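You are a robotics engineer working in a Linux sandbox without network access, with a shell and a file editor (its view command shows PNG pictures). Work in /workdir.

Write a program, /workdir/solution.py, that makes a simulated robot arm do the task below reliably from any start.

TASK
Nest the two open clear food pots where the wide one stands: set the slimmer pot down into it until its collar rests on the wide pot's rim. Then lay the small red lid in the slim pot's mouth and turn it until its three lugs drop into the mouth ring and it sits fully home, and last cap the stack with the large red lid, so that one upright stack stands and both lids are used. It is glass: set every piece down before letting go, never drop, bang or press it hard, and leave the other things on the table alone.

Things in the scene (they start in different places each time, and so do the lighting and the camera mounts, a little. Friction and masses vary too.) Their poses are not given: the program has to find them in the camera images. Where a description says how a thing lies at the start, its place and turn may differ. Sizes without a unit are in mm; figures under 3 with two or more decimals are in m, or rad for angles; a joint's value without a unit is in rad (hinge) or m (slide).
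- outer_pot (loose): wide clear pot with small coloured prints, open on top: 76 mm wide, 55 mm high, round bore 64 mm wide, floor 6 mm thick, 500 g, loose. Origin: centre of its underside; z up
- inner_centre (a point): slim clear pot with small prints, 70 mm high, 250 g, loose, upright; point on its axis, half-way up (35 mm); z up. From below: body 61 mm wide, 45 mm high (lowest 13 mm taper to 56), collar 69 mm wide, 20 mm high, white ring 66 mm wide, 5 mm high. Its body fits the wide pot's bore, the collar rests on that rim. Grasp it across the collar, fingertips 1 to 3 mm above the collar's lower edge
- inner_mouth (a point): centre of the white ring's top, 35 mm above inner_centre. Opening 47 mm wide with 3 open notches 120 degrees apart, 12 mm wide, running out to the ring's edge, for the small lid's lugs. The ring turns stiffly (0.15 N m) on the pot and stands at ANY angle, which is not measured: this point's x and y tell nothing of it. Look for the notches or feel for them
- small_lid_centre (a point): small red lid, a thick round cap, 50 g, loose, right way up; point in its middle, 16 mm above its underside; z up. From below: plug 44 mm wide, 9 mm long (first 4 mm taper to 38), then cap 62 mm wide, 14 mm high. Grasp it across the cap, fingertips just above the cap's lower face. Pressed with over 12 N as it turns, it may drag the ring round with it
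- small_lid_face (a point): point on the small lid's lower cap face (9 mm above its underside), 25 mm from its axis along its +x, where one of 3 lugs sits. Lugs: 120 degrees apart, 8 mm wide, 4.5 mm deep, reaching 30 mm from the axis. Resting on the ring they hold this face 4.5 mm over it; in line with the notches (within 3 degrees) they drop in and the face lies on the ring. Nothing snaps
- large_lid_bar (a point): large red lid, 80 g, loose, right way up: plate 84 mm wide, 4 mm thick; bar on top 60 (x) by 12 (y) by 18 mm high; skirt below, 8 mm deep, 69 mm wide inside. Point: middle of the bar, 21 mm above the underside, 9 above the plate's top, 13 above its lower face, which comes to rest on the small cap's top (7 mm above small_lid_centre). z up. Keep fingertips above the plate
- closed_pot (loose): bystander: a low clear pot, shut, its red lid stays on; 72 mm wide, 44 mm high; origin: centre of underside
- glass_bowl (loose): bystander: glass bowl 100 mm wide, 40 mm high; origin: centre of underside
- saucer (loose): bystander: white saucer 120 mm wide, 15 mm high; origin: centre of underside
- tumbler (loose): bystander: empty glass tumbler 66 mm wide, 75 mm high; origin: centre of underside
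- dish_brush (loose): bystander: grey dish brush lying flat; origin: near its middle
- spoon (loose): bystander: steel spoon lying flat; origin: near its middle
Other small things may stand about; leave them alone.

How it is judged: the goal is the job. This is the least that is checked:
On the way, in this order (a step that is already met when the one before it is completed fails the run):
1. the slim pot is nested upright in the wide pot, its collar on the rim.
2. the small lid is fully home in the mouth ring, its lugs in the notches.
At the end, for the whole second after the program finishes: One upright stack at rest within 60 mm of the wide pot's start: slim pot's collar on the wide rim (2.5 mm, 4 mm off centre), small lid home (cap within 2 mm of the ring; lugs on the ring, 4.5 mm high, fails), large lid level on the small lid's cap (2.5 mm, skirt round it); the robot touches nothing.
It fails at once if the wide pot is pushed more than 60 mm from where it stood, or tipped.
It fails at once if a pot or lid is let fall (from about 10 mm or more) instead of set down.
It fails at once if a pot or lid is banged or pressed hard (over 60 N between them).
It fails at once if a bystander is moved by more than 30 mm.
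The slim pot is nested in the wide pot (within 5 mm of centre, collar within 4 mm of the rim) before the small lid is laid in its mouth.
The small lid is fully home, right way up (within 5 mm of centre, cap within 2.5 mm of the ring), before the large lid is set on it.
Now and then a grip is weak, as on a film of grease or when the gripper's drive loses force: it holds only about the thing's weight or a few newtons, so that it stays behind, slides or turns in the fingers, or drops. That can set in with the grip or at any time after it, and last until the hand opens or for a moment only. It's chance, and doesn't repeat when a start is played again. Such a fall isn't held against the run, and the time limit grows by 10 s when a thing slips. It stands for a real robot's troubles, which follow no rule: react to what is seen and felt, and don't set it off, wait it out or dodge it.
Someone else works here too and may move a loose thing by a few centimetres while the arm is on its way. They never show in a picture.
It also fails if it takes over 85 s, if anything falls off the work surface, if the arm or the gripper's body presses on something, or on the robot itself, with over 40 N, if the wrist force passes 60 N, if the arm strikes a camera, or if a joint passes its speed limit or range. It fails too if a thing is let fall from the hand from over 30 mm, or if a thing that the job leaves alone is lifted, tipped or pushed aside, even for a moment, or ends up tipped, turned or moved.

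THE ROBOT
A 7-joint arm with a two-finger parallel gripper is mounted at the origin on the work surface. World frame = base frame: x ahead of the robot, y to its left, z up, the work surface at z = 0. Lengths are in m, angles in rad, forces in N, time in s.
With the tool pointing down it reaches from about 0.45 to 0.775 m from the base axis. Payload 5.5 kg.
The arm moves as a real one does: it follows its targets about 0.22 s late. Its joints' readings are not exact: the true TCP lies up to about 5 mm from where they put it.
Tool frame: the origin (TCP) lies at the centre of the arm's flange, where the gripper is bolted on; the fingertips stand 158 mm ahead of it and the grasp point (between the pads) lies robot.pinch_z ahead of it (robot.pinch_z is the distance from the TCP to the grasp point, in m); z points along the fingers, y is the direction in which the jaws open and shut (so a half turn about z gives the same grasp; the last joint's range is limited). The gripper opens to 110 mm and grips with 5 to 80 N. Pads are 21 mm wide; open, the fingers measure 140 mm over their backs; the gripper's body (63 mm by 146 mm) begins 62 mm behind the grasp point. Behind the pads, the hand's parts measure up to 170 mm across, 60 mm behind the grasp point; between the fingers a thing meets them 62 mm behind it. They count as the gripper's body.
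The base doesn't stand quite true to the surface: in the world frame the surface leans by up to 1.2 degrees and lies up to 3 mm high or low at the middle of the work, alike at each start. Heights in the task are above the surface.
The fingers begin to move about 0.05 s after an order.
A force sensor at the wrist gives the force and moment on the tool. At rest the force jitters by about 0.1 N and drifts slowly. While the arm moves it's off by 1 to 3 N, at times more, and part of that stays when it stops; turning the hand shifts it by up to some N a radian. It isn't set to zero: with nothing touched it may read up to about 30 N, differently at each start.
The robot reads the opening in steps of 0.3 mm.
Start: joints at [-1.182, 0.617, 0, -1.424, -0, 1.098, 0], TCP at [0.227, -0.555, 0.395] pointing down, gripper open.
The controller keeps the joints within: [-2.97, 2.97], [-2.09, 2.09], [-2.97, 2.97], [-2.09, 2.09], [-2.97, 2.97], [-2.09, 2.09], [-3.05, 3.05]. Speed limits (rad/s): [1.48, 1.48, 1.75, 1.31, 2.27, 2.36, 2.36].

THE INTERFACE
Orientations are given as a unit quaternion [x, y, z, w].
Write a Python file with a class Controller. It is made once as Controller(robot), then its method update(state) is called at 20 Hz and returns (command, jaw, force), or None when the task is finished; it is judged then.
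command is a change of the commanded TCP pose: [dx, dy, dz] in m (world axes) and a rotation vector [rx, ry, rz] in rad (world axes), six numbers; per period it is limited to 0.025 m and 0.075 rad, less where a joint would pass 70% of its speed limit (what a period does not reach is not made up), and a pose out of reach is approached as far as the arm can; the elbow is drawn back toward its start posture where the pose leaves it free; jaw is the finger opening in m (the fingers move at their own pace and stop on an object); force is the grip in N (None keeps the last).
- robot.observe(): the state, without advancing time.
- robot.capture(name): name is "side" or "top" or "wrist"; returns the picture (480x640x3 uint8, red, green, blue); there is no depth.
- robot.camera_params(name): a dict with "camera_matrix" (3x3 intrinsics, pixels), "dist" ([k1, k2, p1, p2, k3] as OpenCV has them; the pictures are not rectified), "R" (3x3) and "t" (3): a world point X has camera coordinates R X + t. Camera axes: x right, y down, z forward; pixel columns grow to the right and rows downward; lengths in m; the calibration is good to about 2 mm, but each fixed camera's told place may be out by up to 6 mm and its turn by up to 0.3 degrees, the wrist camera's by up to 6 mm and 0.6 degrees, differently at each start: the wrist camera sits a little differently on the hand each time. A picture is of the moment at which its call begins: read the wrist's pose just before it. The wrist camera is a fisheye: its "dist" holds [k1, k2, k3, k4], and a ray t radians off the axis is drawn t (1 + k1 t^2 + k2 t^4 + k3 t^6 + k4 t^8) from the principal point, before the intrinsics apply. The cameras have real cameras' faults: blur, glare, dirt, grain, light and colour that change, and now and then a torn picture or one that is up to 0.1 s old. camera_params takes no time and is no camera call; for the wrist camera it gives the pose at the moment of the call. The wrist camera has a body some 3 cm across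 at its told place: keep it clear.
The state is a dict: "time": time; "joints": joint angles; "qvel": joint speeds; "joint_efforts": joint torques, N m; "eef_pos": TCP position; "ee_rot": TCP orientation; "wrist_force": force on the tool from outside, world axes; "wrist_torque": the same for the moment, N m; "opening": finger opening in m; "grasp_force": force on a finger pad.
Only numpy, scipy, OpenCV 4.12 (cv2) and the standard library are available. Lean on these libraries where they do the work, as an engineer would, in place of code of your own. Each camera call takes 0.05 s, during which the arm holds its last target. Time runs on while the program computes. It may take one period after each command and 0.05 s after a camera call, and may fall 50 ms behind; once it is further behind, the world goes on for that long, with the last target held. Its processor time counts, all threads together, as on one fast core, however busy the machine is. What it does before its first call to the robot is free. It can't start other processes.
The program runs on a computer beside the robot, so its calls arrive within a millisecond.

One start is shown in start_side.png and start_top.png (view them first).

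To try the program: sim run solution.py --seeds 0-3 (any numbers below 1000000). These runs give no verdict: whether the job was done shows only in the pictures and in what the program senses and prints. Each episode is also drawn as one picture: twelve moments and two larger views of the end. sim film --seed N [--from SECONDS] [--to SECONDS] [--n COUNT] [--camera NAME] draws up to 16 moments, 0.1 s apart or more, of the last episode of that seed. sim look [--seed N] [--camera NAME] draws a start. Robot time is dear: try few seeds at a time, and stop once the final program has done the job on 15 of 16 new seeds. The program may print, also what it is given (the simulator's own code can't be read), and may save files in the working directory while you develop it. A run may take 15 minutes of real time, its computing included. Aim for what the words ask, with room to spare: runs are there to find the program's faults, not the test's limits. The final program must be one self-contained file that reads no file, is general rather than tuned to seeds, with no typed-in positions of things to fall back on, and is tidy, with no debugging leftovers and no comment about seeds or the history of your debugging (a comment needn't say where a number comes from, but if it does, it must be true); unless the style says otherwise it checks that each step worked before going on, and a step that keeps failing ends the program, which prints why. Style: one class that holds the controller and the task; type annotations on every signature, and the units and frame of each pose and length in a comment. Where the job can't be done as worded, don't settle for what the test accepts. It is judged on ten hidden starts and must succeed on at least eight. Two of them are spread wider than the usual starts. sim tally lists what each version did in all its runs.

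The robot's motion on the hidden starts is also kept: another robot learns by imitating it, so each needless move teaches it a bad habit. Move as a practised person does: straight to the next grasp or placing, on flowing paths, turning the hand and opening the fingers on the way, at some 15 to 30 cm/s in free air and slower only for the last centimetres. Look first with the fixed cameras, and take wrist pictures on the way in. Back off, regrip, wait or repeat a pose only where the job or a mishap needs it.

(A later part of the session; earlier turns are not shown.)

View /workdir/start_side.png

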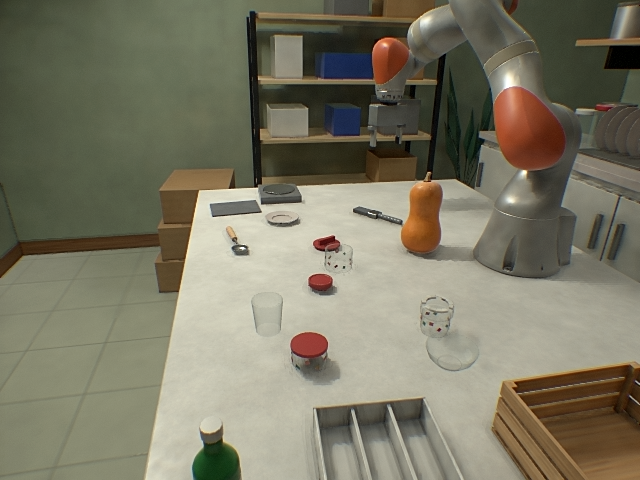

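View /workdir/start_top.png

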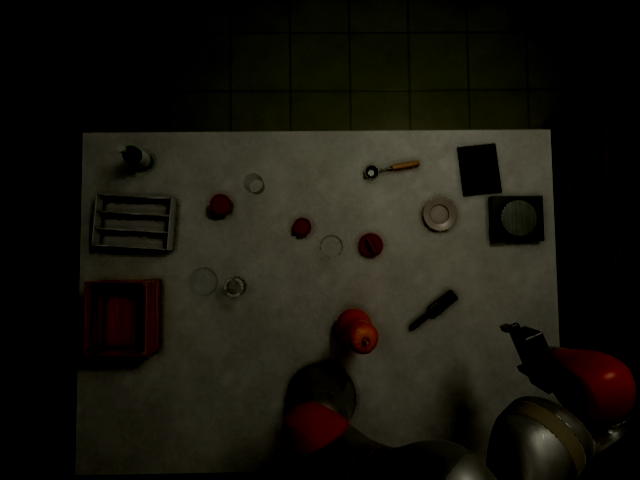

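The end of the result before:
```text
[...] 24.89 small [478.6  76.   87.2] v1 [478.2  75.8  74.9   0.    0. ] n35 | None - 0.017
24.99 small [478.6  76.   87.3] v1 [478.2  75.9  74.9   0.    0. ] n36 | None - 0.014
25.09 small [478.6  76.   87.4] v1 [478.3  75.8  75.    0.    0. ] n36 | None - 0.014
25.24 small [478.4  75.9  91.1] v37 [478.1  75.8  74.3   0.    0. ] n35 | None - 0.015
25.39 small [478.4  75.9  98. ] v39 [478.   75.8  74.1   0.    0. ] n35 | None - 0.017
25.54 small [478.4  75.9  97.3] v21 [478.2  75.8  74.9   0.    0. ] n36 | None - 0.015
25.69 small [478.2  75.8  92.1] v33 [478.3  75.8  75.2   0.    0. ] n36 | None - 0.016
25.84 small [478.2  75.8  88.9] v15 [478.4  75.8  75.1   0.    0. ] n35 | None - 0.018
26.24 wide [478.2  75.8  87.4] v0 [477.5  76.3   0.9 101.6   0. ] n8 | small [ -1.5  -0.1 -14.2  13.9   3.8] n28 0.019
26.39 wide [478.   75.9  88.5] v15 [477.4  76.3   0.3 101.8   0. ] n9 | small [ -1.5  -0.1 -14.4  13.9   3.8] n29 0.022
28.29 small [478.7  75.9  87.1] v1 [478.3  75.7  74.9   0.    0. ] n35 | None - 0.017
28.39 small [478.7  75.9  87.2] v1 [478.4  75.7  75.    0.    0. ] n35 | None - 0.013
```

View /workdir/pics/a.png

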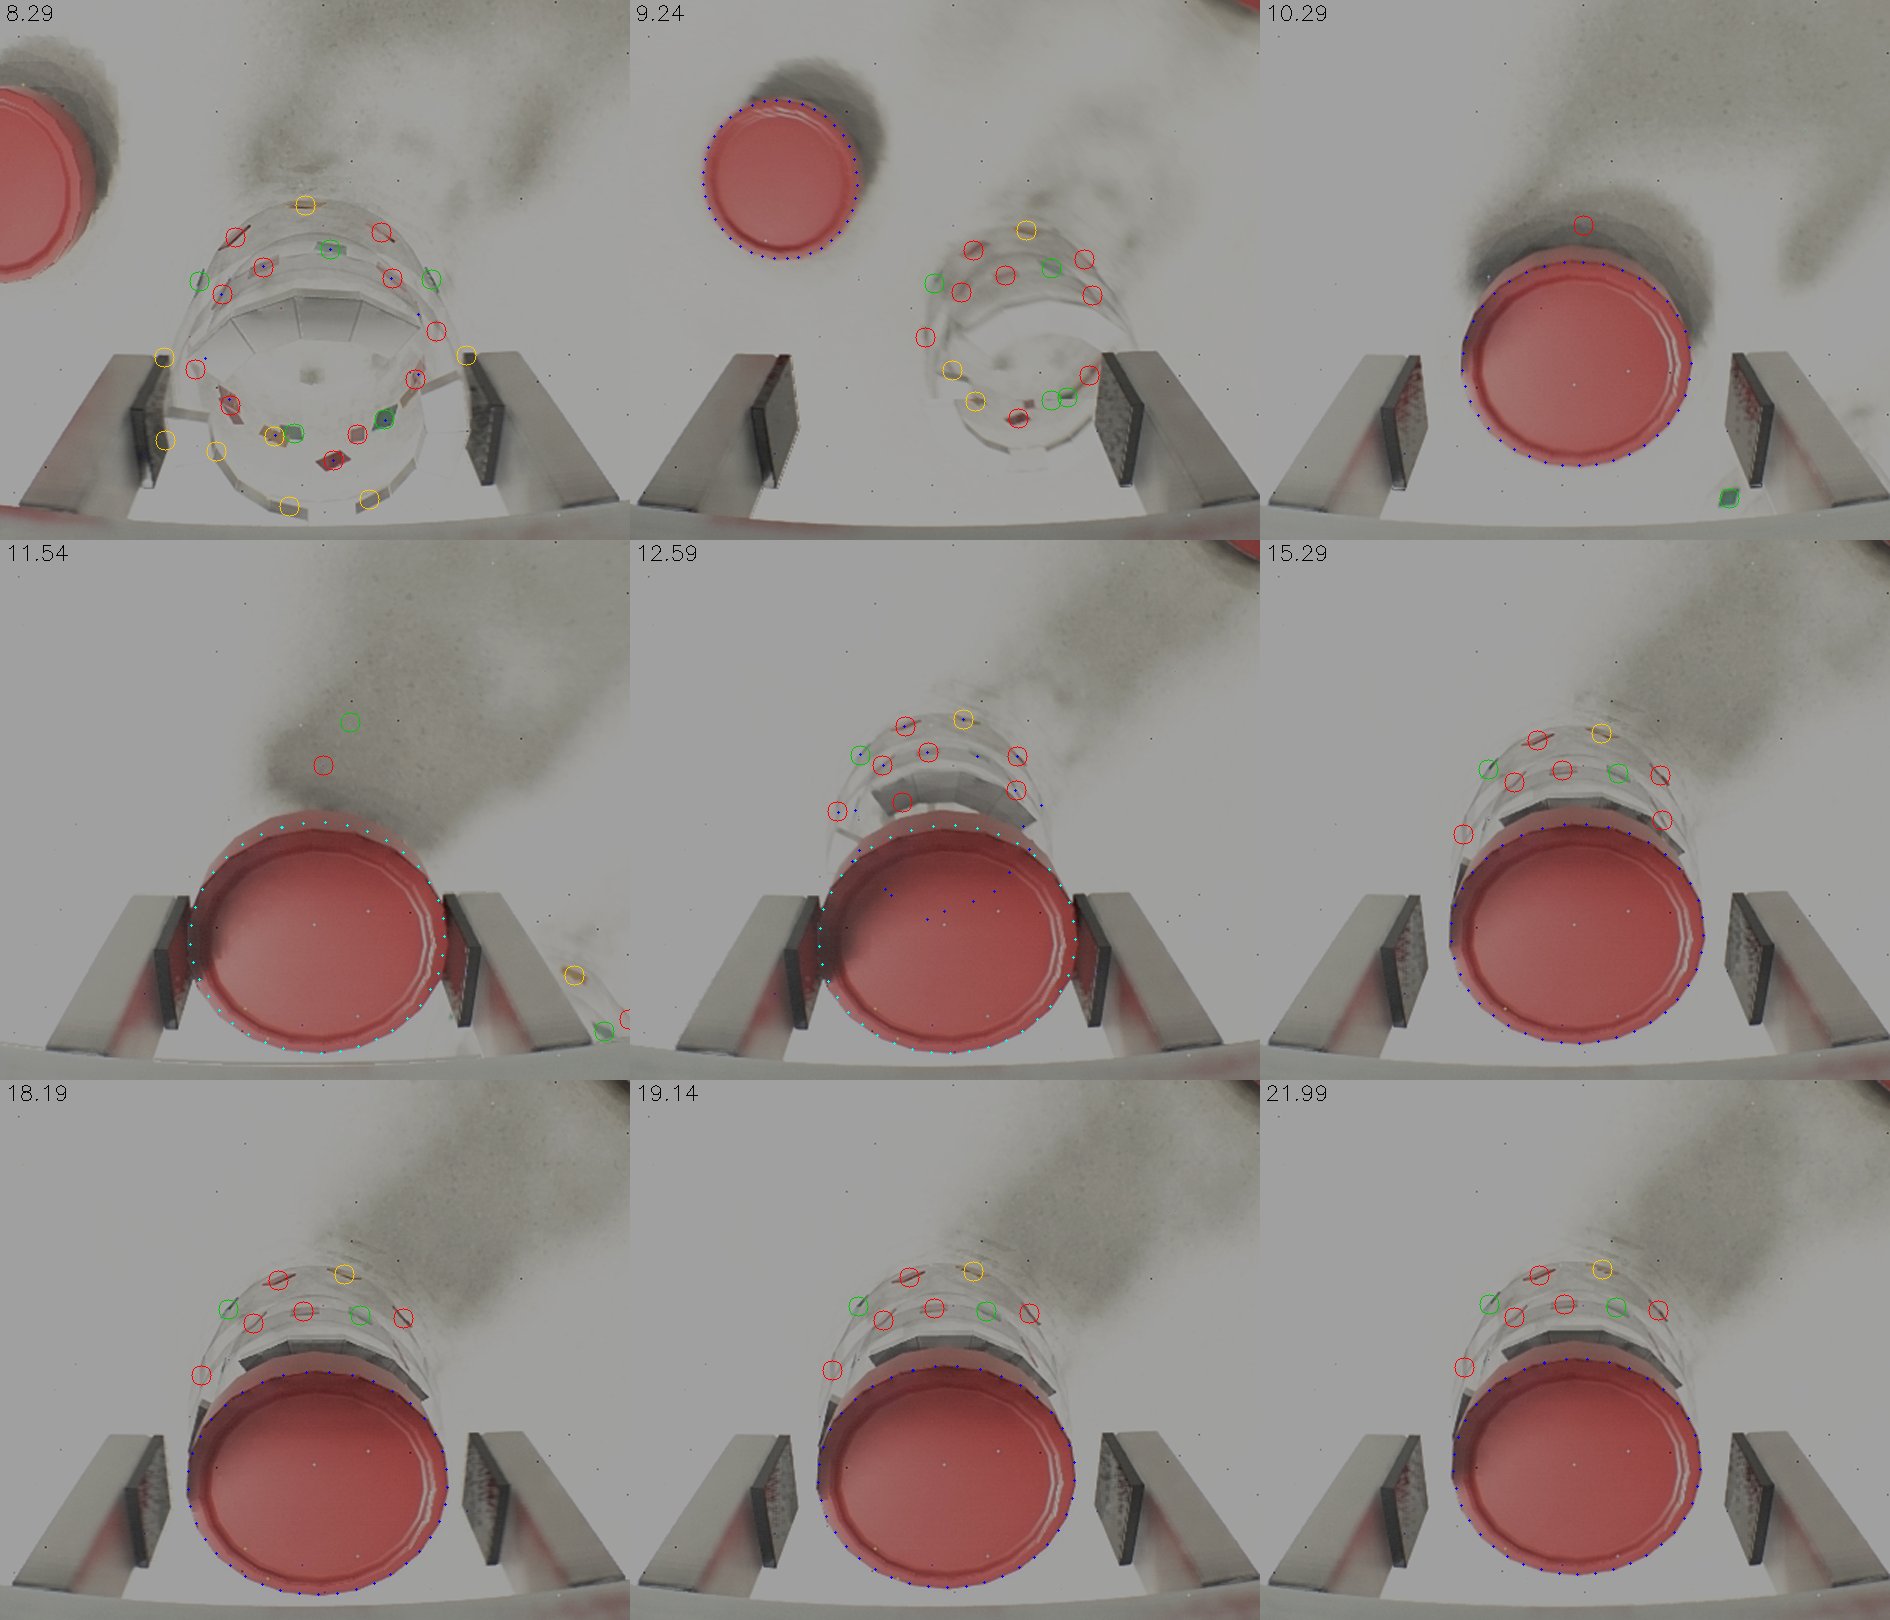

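```bash
cd /workdir; cat > dev/tr.py <<'E'
import sys; sys.path.insert(0,'dev')
from show import *
np.set_printoptions(precision=2)
D=load(sys.argv[1]); t0,t1=map(float,sys.argv[2:4])
for l in D['log']:
    if t0<=l['time']<=t1: print(f"{l['time']:.2f} {l['ph'][:28]:28s}",l['pos']*1e3,f"ref {l['ref'][2]*1e3:.2f} yaw {np.degrees(l['yaw']):.1f}/{np.degrees(l['ref'][3]):.1f} fz {l['fz']:.2f}",l['wrist_force'][:2],f"tz {l['wrist_torque'][2]:.3f} op {l['opening']*1e3:.1f} g {l['grasp_force']:.1f}")
E
python3 dev/tr.py 0 3.6 4.5; python3 dev/tr.py 0 6.2 8.6; python3 dev/tr.py 0 13 15.2
```

```text
3.64 _pick/_travel/_steer         [ 468.62 -144.49   51.62] ref 49.15 yaw -33.7/-33.7 fz -12.77 [1.71 6.66] tz -0.046 op 85.0 g 0.0
3.74 _pick/_steer                 [ 468.6  -144.47   50.21] ref 49.15 yaw -33.7/-33.7 fz -12.17 [1.65 6.88] tz -0.041 op 85.0 g 0.0
3.79 _pick/_steer                 [ 468.57 -144.44   49.83] ref 49.15 yaw -33.7/-33.7 fz -12.07 [1.84 6.84] tz -0.033 op 85.0 g 0.0
3.84 _pick/_steer                 [ 468.56 -144.41   49.58] ref 49.15 yaw -33.7/-33.7 fz -12.00 [1.79 6.82] tz -0.047 op 75.8 g 0.0
3.89 _pick/_steer                 [ 468.58 -144.38   49.47] ref 49.15 yaw -33.7/-33.7 fz -4.37 [0.59 7.51] tz -0.082 op 68.2 g 20.0
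3.94 _pick/_steer                 [ 468.59 -144.38   49.44] ref 49.15 yaw -33.7/-33.7 fz -1.69 [-0.18  7.75] tz -0.080 op 68.2 g 20.0
3.99 _place/_travel/_steer        [ 468.6  -144.39   49.44] ref 50.90 yaw -33.7/-33.7 fz 0.38 [-0.57  7.89] tz -0.082 op 68.2 g 20.0
4.04 _place/_travel/_steer        [ 468.6  -144.38   49.42] ref 57.47 yaw -33.7/-33.7 fz 1.69 [-0.83  7.89] tz -0.074 op 68.2 g 20.0
4.14 _place/_travel/_steer        [ 468.5  -144.35   49.67] ref 63.59 yaw -33.7/-33.7 fz -14.92 [1.71 6.61] tz -0.044 op 68.2 g 20.0
4.19 _place/_travel/_steer        [ 468.42 -144.31   50.36] ref 71.47 yaw -33.7/-33.7 fz -16.02 [1.74 6.7 ] tz -0.042 op 68.2 g 20.0
4.24 _place/_travel/_steer        [ 468.34 -144.31   52.28] ref 87.22 yaw -33.7/-33.7 fz -15.63 [1.93 6.56] tz -0.038 op 68.2 g 20.0
4.29 _place/_travel/_steer        [ 468.35 -144.31   55.56] ref 103.46 yaw -33.7/-33.7 fz -16.27 [1.69 6.98] tz -0.053 op 68.2 g 20.0
4.39 _place/_travel/_steer        [ 468.49 -144.4    67.27] ref 112.54 yaw -33.7/-33.7 fz -14.23 [1.57 7.32] tz -0.038 op 68.2 g 20.0
4.44 _place/_travel/_steer        [ 468.6  -144.43   74.28] ref 120.27 yaw -33.7/-33.7 fz -16.46 [1.84 6.6 ] tz -0.045 op 68.2 g 20.0
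4.49 _place/_travel/_steer        [ 468.67 -144.36   82.53] ref 130.01 yaw -33.7/-33.7 fz -15.50 [1.8  6.91] tz -0.030 op 68.2 g 20.0
6.29 _place/_lower/_steer         [477.91  76.58 114.64] ref 98.86 yaw -33.7/-33.7 fz -14.36 [1.49 6.58] tz -0.048 op 68.2 g 20.0
6.34 _place/_lower/_steer         [477.92  76.46 112.21] ref 95.36 yaw -33.7/-33.7 fz -13.69 [1.75 6.88] tz -0.047 op 68.2 g 20.0
6.39 _place/_lower/_steer         [477.95  76.37 109.35] ref 91.86 yaw -33.7/-33.7 fz -14.26 [1.87 6.61] tz -0.041 op 68.2 g 20.0
6.44 _place/_lower/_steer         [477.95  76.33 106.2 ] ref 88.36 yaw -33.7/-33.7 fz -14.61 [1.59 7.01] tz -0.027 op 68.2 g 20.0
6.49 _place/_lower/_steer         [477.95  76.3  102.9 ] ref 84.86 yaw -33.7/-33.7 fz -14.76 [1.37 6.9 ] tz -0.034 op 68.2 g 20.0
6.54 _place/_lower/_steer         [477.96  76.28  99.52] ref 81.36 yaw -33.7/-33.7 fz -14.33 [1.39 6.53] tz -0.029 op 68.2 g 20.0
6.59 _place/_lower/_steer         [477.96  76.28  96.09] ref 77.86 yaw -33.7/-33.7 fz -14.74 [1.62 6.82] tz -0.035 op 68.2 g 20.0
6.64 _place/_lower/_steer         [477.96  76.26  92.64] ref 74.60 yaw -33.7/-33.7 fz -14.29 [1.91 6.84] tz -0.052 op 68.2 g 20.0
6.69 _place/_lower/_steer         [477.96  76.26  89.16] ref 72.00 yaw -33.7/-33.7 fz -14.34 [2.58 7.09] tz -0.045 op 68.2 g 20.0
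6.74 _place/_lower/_steer         [477.96  76.26  85.7 ] ref 69.92 yaw -33.7/-33.7 fz -14.36 [1.57 6.86] tz -0.043 op 68.2 g 20.0
6.79 _place/_lower/_steer         [477.96  76.25  82.31] ref 68.25 yaw -33.7/-33.7 fz -14.76 [1.56 6.7 ] tz -0.048 op 68.2 g 20.0
6.84 _place/_lower/_steer         [477.93  76.25  79.13] ref 66.92 yaw -33.7/-33.7 fz -14.72 [1.93 6.8 ] tz -0.051 op 68.2 g 20.0
6.89 _place/_lower/_steer         [477.91  76.24  76.25] ref 65.86 yaw -33.7/-33.7 fz -14.15 [1.85 6.85] tz -0.051 op 68.2 g 20.0
6.94 _place/_lower/_steer         [477.91  76.23  73.74] ref 65.00 yaw -33.7/-33.7 fz -14.59 [1.71 6.95] tz -0.036 op 68.2 g 20.0
6.99 _place/_lower/_steer         [477.88  76.23  71.56] ref 64.32 yaw -33.7/-33.7 fz -14.73 [1.85 6.88] tz -0.028 op 68.2 g 20.0
7.04 _place/_lower/_steer         [477.88  76.23  69.74] ref 63.78 yaw -33.7/-33.7 fz -14.65 [1.74 6.72] tz -0.043 op 68.2 g 20.0
7.09 _place/_lower/_steer         [477.87  76.23  68.21] ref 63.34 yaw -33.7/-33.7 fz -14.59 [1.47 7.21] tz -0.040 op 68.2 g 20.0
7.14 _place/_lower/_steer         [477.85  76.23  66.93] ref 62.99 yaw -33.7/-33.7 fz -14.23 [1.69 7.22] tz -0.041 op 68.2 g 20.0
7.19 _place/_lower/_steer         [477.86  76.22  65.9 ] ref 62.71 yaw -33.7/-33.7 fz -14.40 [1.91 7.16] tz -0.039 op 68.2 g 20.0
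7.24 _place/_lower/_steer         [477.87  76.21  65.06] ref 62.46 yaw -33.7/-33.7 fz -14.99 [2.13 7.23] tz -0.040 op 68.2 g 20.0
7.29 _place/_lower/_steer         [477.87  76.21  64.37] ref 62.21 yaw -33.7/-33.7 fz -14.87 [1.77 6.99] tz -0.042 op 68.2 g 20.0
7.34 _place/_lower/_steer         [477.88  76.22  63.81] ref 61.96 yaw -33.7/-33.7 fz -14.73 [2.05 6.63] tz -0.056 op 68.2 g 20.0
7.39 _place/_lower/_steer         [477.88  76.21  63.36] ref 61.71 yaw -33.7/-33.7 fz -14.37 [1.84 6.87] tz -0.034 op 68.2 g 20.0
7.44 _place/_lower/_steer         [477.87  76.23  62.96] ref 61.46 yaw -33.7/-33.7 fz -14.74 [1.79 6.83] tz -0.032 op 68.2 g 20.0
7.49 _place/_lower/_steer         [477.87  76.22  62.62] ref 61.21 yaw -33.7/-33.7 fz -14.43 [1.97 6.86] tz -0.051 op 68.2 g 20.0
7.54 _place/_lower/_steer         [477.89  76.21  62.31] ref 60.96 yaw -33.7/-33.7 fz -14.54 [2.16 7.21] tz -0.041 op 68.2 g 20.0
7.59 _place/_lower/_steer         [477.88  76.22  62.03] ref 60.71 yaw -33.7/-33.7 fz -14.64 [2.08 7.  ] tz -0.039 op 68.2 g 20.0
7.64 _place/_lower/_steer         [477.88  76.22  61.75] ref 60.46 yaw -33.7/-33.7 fz -14.59 [2.14 7.05] tz -0.044 op 68.2 g 20.0
7.69 _place/_lower/_steer         [477.88  76.22  61.48] ref 60.21 yaw -33.7/-33.7 fz -14.49 [2.18 7.2 ] tz -0.037 op 68.2 g 20.0
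7.74 _place/_lower/_steer         [477.88  76.22  61.22] ref 59.96 yaw -33.7/-33.7 fz -14.57 [2.05 7.21] tz -0.048 op 68.2 g 20.0
7.79 _place/_lower/_steer         [477.89  76.22  60.97] ref 59.71 yaw -33.7/-33.7 fz -14.73 [2.16 7.26] tz -0.061 op 68.2 g 20.0
7.84 _place/_lower/_steer         [477.89  76.22  60.72] ref 59.46 yaw -33.7/-33.7 fz -14.43 [2.16 7.08] tz -0.040 op 68.2 g 20.0
7.89 _place/_lower/_steer         [477.88  76.22  60.46] ref 59.21 yaw -33.7/-33.7 fz -14.37 [2.21 7.11] tz -0.033 op 68.2 g 20.0
7.94 _place/_lower/_steer         [477.88  76.23  60.21] ref 58.96 yaw -33.7/-33.7 fz -14.47 [2.05 7.14] tz -0.036 op 68.2 g 20.0
7.99 _place/_lower/_steer         [477.88  76.22  59.96] ref 58.71 yaw -33.7/-33.7 fz -14.57 [1.87 6.82] tz -0.039 op 68.2 g 20.0
8.04 _place/_lower/_steer         [477.88  76.22  59.71] ref 58.46 yaw -33.7/-33.7 fz -14.48 [1.96 7.15] tz -0.044 op 68.2 g 20.0
8.09 _place/_lower                [477.9   76.22  59.49] ref 59.49 yaw -33.7/-33.7 fz -6.45 [0.45 6.77] tz -0.028 op 68.2 g 20.0
8.14 _place/_open                 [477.93  76.23  59.37] ref 59.49 yaw -33.7/-33.7 fz 0.65 [-2.08  6.07] tz -0.026 op 68.2 g 20.0
8.19 _place/_open                 [477.9   76.2   59.28] ref 59.49 yaw -33.7/-33.7 fz 4.44 [-2.47  6.22] tz -0.028 op 68.2 g 20.0
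8.24 _place/_open                 [477.96  76.23  59.2 ] ref 59.49 yaw -33.7/-33.7 fz -11.82 [1.61 7.02] tz -0.052 op 76.4 g 0.0
8.29 _place/_open                 [477.94  76.22  59.22] ref 59.49 yaw -33.7/-33.7 fz -11.78 [1.92 7.08] tz -0.047 op 82.1 g 0.0
8.39 _pick/_travel/_steer         [477.96  76.24  59.35] ref 66.49 yaw -33.7/-33.7 fz -11.52 [1.79 6.89] tz -0.046 op 84.6 g 0.0
8.49 _pick/_travel/_steer         [477.97  76.24  59.43] ref 75.68 yaw -33.7/-33.7 fz -11.77 [2.04 6.96] tz -0.042 op 85.0 g 0.0
8.59 _pick/_travel/_steer         [477.89  76.22  61.26] ref 88.80 yaw -33.7/-33.7 fz -12.24 [1.87 6.92] tz -0.039 op 84.6 g 0.0
13.04 _place/_travel/_steer        [478.13  75.33 105.57] ref 97.86 yaw -15.2/-15.2 fz -11.96 [1.27 6.26] tz -0.022 op 61.5 g 15.0
13.14 _place/_lower/_steer         [478.75  75.63 104.82] ref 95.99 yaw -15.2/-15.2 fz -12.07 [1.13 6.17] tz -0.037 op 61.5 g 15.0
13.19 _place/_lower/_steer         [478.95  75.71 104.02] ref 95.12 yaw -15.2/-15.2 fz -11.14 [1.13 6.53] tz -0.026 op 61.5 g 15.0
13.24 _place/_lower/_steer         [479.11  75.79 102.49] ref 94.42 yaw -15.2/-15.2 fz -12.19 [0.86 6.32] tz -0.031 op 61.5 g 15.0
13.29 _place/_lower/_steer         [479.19  75.83 100.68] ref 93.87 yaw -15.2/-15.2 fz -12.69 [0.95 6.14] tz -0.027 op 61.5 g 15.0
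13.34 _place/_lower/_steer         [479.21  75.85  98.99] ref 93.42 yaw -15.2/-15.2 fz -12.35 [0.73 6.39] tz -0.024 op 61.5 g 15.0
13.39 _place/_lower/_steer         [479.24  75.87  97.54] ref 93.06 yaw -15.2/-15.2 fz -12.39 [1.04 6.37] tz -0.021 op 61.5 g 15.0
13.44 _place/_lower/_steer         [479.26  75.89  96.37] ref 92.77 yaw -15.2/-15.2 fz -12.38 [0.43 6.89] tz -0.035 op 61.5 g 15.0
13.49 _place/_lower/_steer         [479.27  75.89  95.41] ref 92.52 yaw -15.2/-15.2 fz -12.47 [0.4  6.67] tz -0.018 op 61.5 g 15.0
13.54 _place/_lower/_steer         [479.3   75.9   94.65] ref 92.27 yaw -15.2/-15.2 fz -12.35 [0.7  6.78] tz -0.025 op 61.5 g 15.0
13.59 _place/_lower/_steer         [479.3   75.9   94.03] ref 92.02 yaw -15.2/-15.2 fz -12.48 [1.01 6.38] tz -0.033 op 61.5 g 15.0
13.64 _place/_lower/_steer         [479.3   75.9   93.53] ref 91.77 yaw -15.2/-15.2 fz -12.65 [0.89 6.09] tz -0.026 op 61.5 g 15.0
13.69 _place/_lower/_steer         [479.3   75.9   93.12] ref 91.52 yaw -15.2/-15.2 fz -12.30 [1.09 6.44] tz -0.021 op 61.5 g 15.0
13.74 _place/_lower/_steer         [479.32  75.9   92.77] ref 91.27 yaw -15.2/-15.2 fz -12.35 [1.11 6.29] tz -0.020 op 61.5 g 15.0
13.79 _place/_lower/_steer         [479.33  75.9   92.45] ref 91.02 yaw -15.2/-15.2 fz -12.32 [0.94 6.22] tz -0.021 op 61.5 g 15.0
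13.84 _place/_lower/_steer         [479.32  75.91  92.15] ref 90.77 yaw -15.2/-15.2 fz -12.30 [0.97 6.28] tz -0.023 op 61.5 g 15.0
13.89 _place/_lower/_steer         [479.33  75.9   91.88] ref 90.52 yaw -15.2/-15.2 fz -12.33 [1.02 6.6 ] tz -0.029 op 61.5 g 15.0
13.94 _place/_lower/_steer         [479.32  75.9   91.61] ref 90.27 yaw -15.2/-15.2 fz -12.21 [0.63 6.49] tz -0.027 op 61.5 g 15.0
13.99 _place/_lower/_steer         [479.32  75.9   91.34] ref 90.02 yaw -15.2/-15.2 fz -11.95 [0.71 6.53] tz -0.026 op 61.5 g 15.0
14.04 _place/_lower/_steer         [479.32  75.91  91.08] ref 89.77 yaw -15.2/-15.2 fz -12.25 [0.81 6.76] tz -0.022 op 61.5 g 15.0
14.09 _place/_lower/_steer         [479.33  75.91  90.84] ref 89.52 yaw -15.2/-15.2 fz -12.26 [0.72 6.57] tz -0.030 op 61.5 g 15.0
14.14 _place/_lower/_steer         [479.32  75.91  90.58] ref 89.27 yaw -15.2/-15.2 fz -12.38 [0.9  6.67] tz -0.040 op 61.5 g 15.0
14.19 _place/_lower/_steer         [479.33  75.9   90.33] ref 89.02 yaw -15.2/-15.2 fz -12.09 [0.84 6.41] tz -0.026 op 61.5 g 15.0
14.24 _place/_lower/_steer         [479.33  75.89  90.08] ref 88.77 yaw -15.2/-15.2 fz -12.17 [0.81 6.52] tz -0.029 op 61.5 g 15.0
14.29 _place/_lower/_steer         [479.33  75.9   89.82] ref 88.52 yaw -15.2/-15.2 fz -12.21 [0.86 6.64] tz -0.025 op 61.5 g 15.0
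14.34 _place/_lower/_steer         [479.33  75.91  89.58] ref 88.27 yaw -15.2/-15.2 fz -12.22 [0.75 6.41] tz -0.021 op 61.5 g 15.0
14.39 _place/_lower/_steer         [479.33  75.91  89.33] ref 88.02 yaw -15.2/-15.2 fz -12.22 [0.84 6.39] tz -0.020 op 61.5 g 15.0
14.44 _place/_lower/_steer         [479.32  75.9   89.08] ref 87.77 yaw -15.2/-15.2 fz -12.36 [0.96 6.37] tz -0.027 op 61.5 g 15.0
14.49 _place/_lower/_steer         [479.33  75.91  88.83] ref 87.52 yaw -15.2/-15.2 fz -12.18 [0.96 6.39] tz -0.023 op 61.5 g 15.0
14.54 _place/_lower/_steer         [479.33  75.91  88.58] ref 87.27 yaw -15.2/-15.2 fz -12.24 [0.84 6.24] tz -0.020 op 61.5 g 15.0
14.59 _place/_lower/_steer         [479.32  75.9   88.32] ref 87.02 yaw -15.2/-15.2 fz -12.45 [0.88 6.39] tz -0.033 op 61.5 g 15.0
14.64 _place/_lower/_steer         [479.32  75.9   88.07] ref 86.77 yaw -15.2/-15.2 fz -12.51 [0.86 6.09] tz -0.032 op 61.5 g 15.0
14.69 _place/_lower/_steer         [479.32  75.9   87.82] ref 86.52 yaw -15.2/-15.2 fz -12.40 [0.86 6.39] tz -0.018 op 61.5 g 15.0
14.74 _place/_lower                [479.32  75.91  87.58] ref 87.58 yaw -15.2/-15.2 fz -8.16 [0.4  6.24] tz -0.029 op 61.5 g 15.0
14.79 _place/_open                 [479.37  75.91  87.43] ref 87.58 yaw -15.2/-15.2 fz -0.74 [-1.11  6.03] tz -0.030 op 61.5 g 15.0
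14.84 _place/_open                 [479.4   75.9   87.37] ref 87.58 yaw -15.2/-15.2 fz 2.10 [-1.87  5.87] tz -0.061 op 61.5 g 15.0
14.89 _place/_open                 [479.38  75.91  87.29] ref 87.58 yaw -15.2/-15.2 fz -11.98 [0.68 6.2 ] tz -0.028 op 69.1 g 0.0
14.94 _place/_open                 [479.34  75.91  87.3 ] ref 87.58 yaw -15.2/-15.2 fz -11.89 [0.94 6.15] tz -0.035 op 73.5 g 0.0
15.04 _pick/_travel/_steer         [479.34  75.91  87.44] ref 94.58 yaw -15.2/-14.4 fz -11.96 [0.85 6.33] tz -0.026 op 75.8 g 0.0
15.14 _pick/_travel/_steer         [479.34  75.92  87.52] ref 100.19 yaw -15.2/-14.1 fz -11.93 [0.89 6.41] tz -0.031 op 76.1 g 0.0
```

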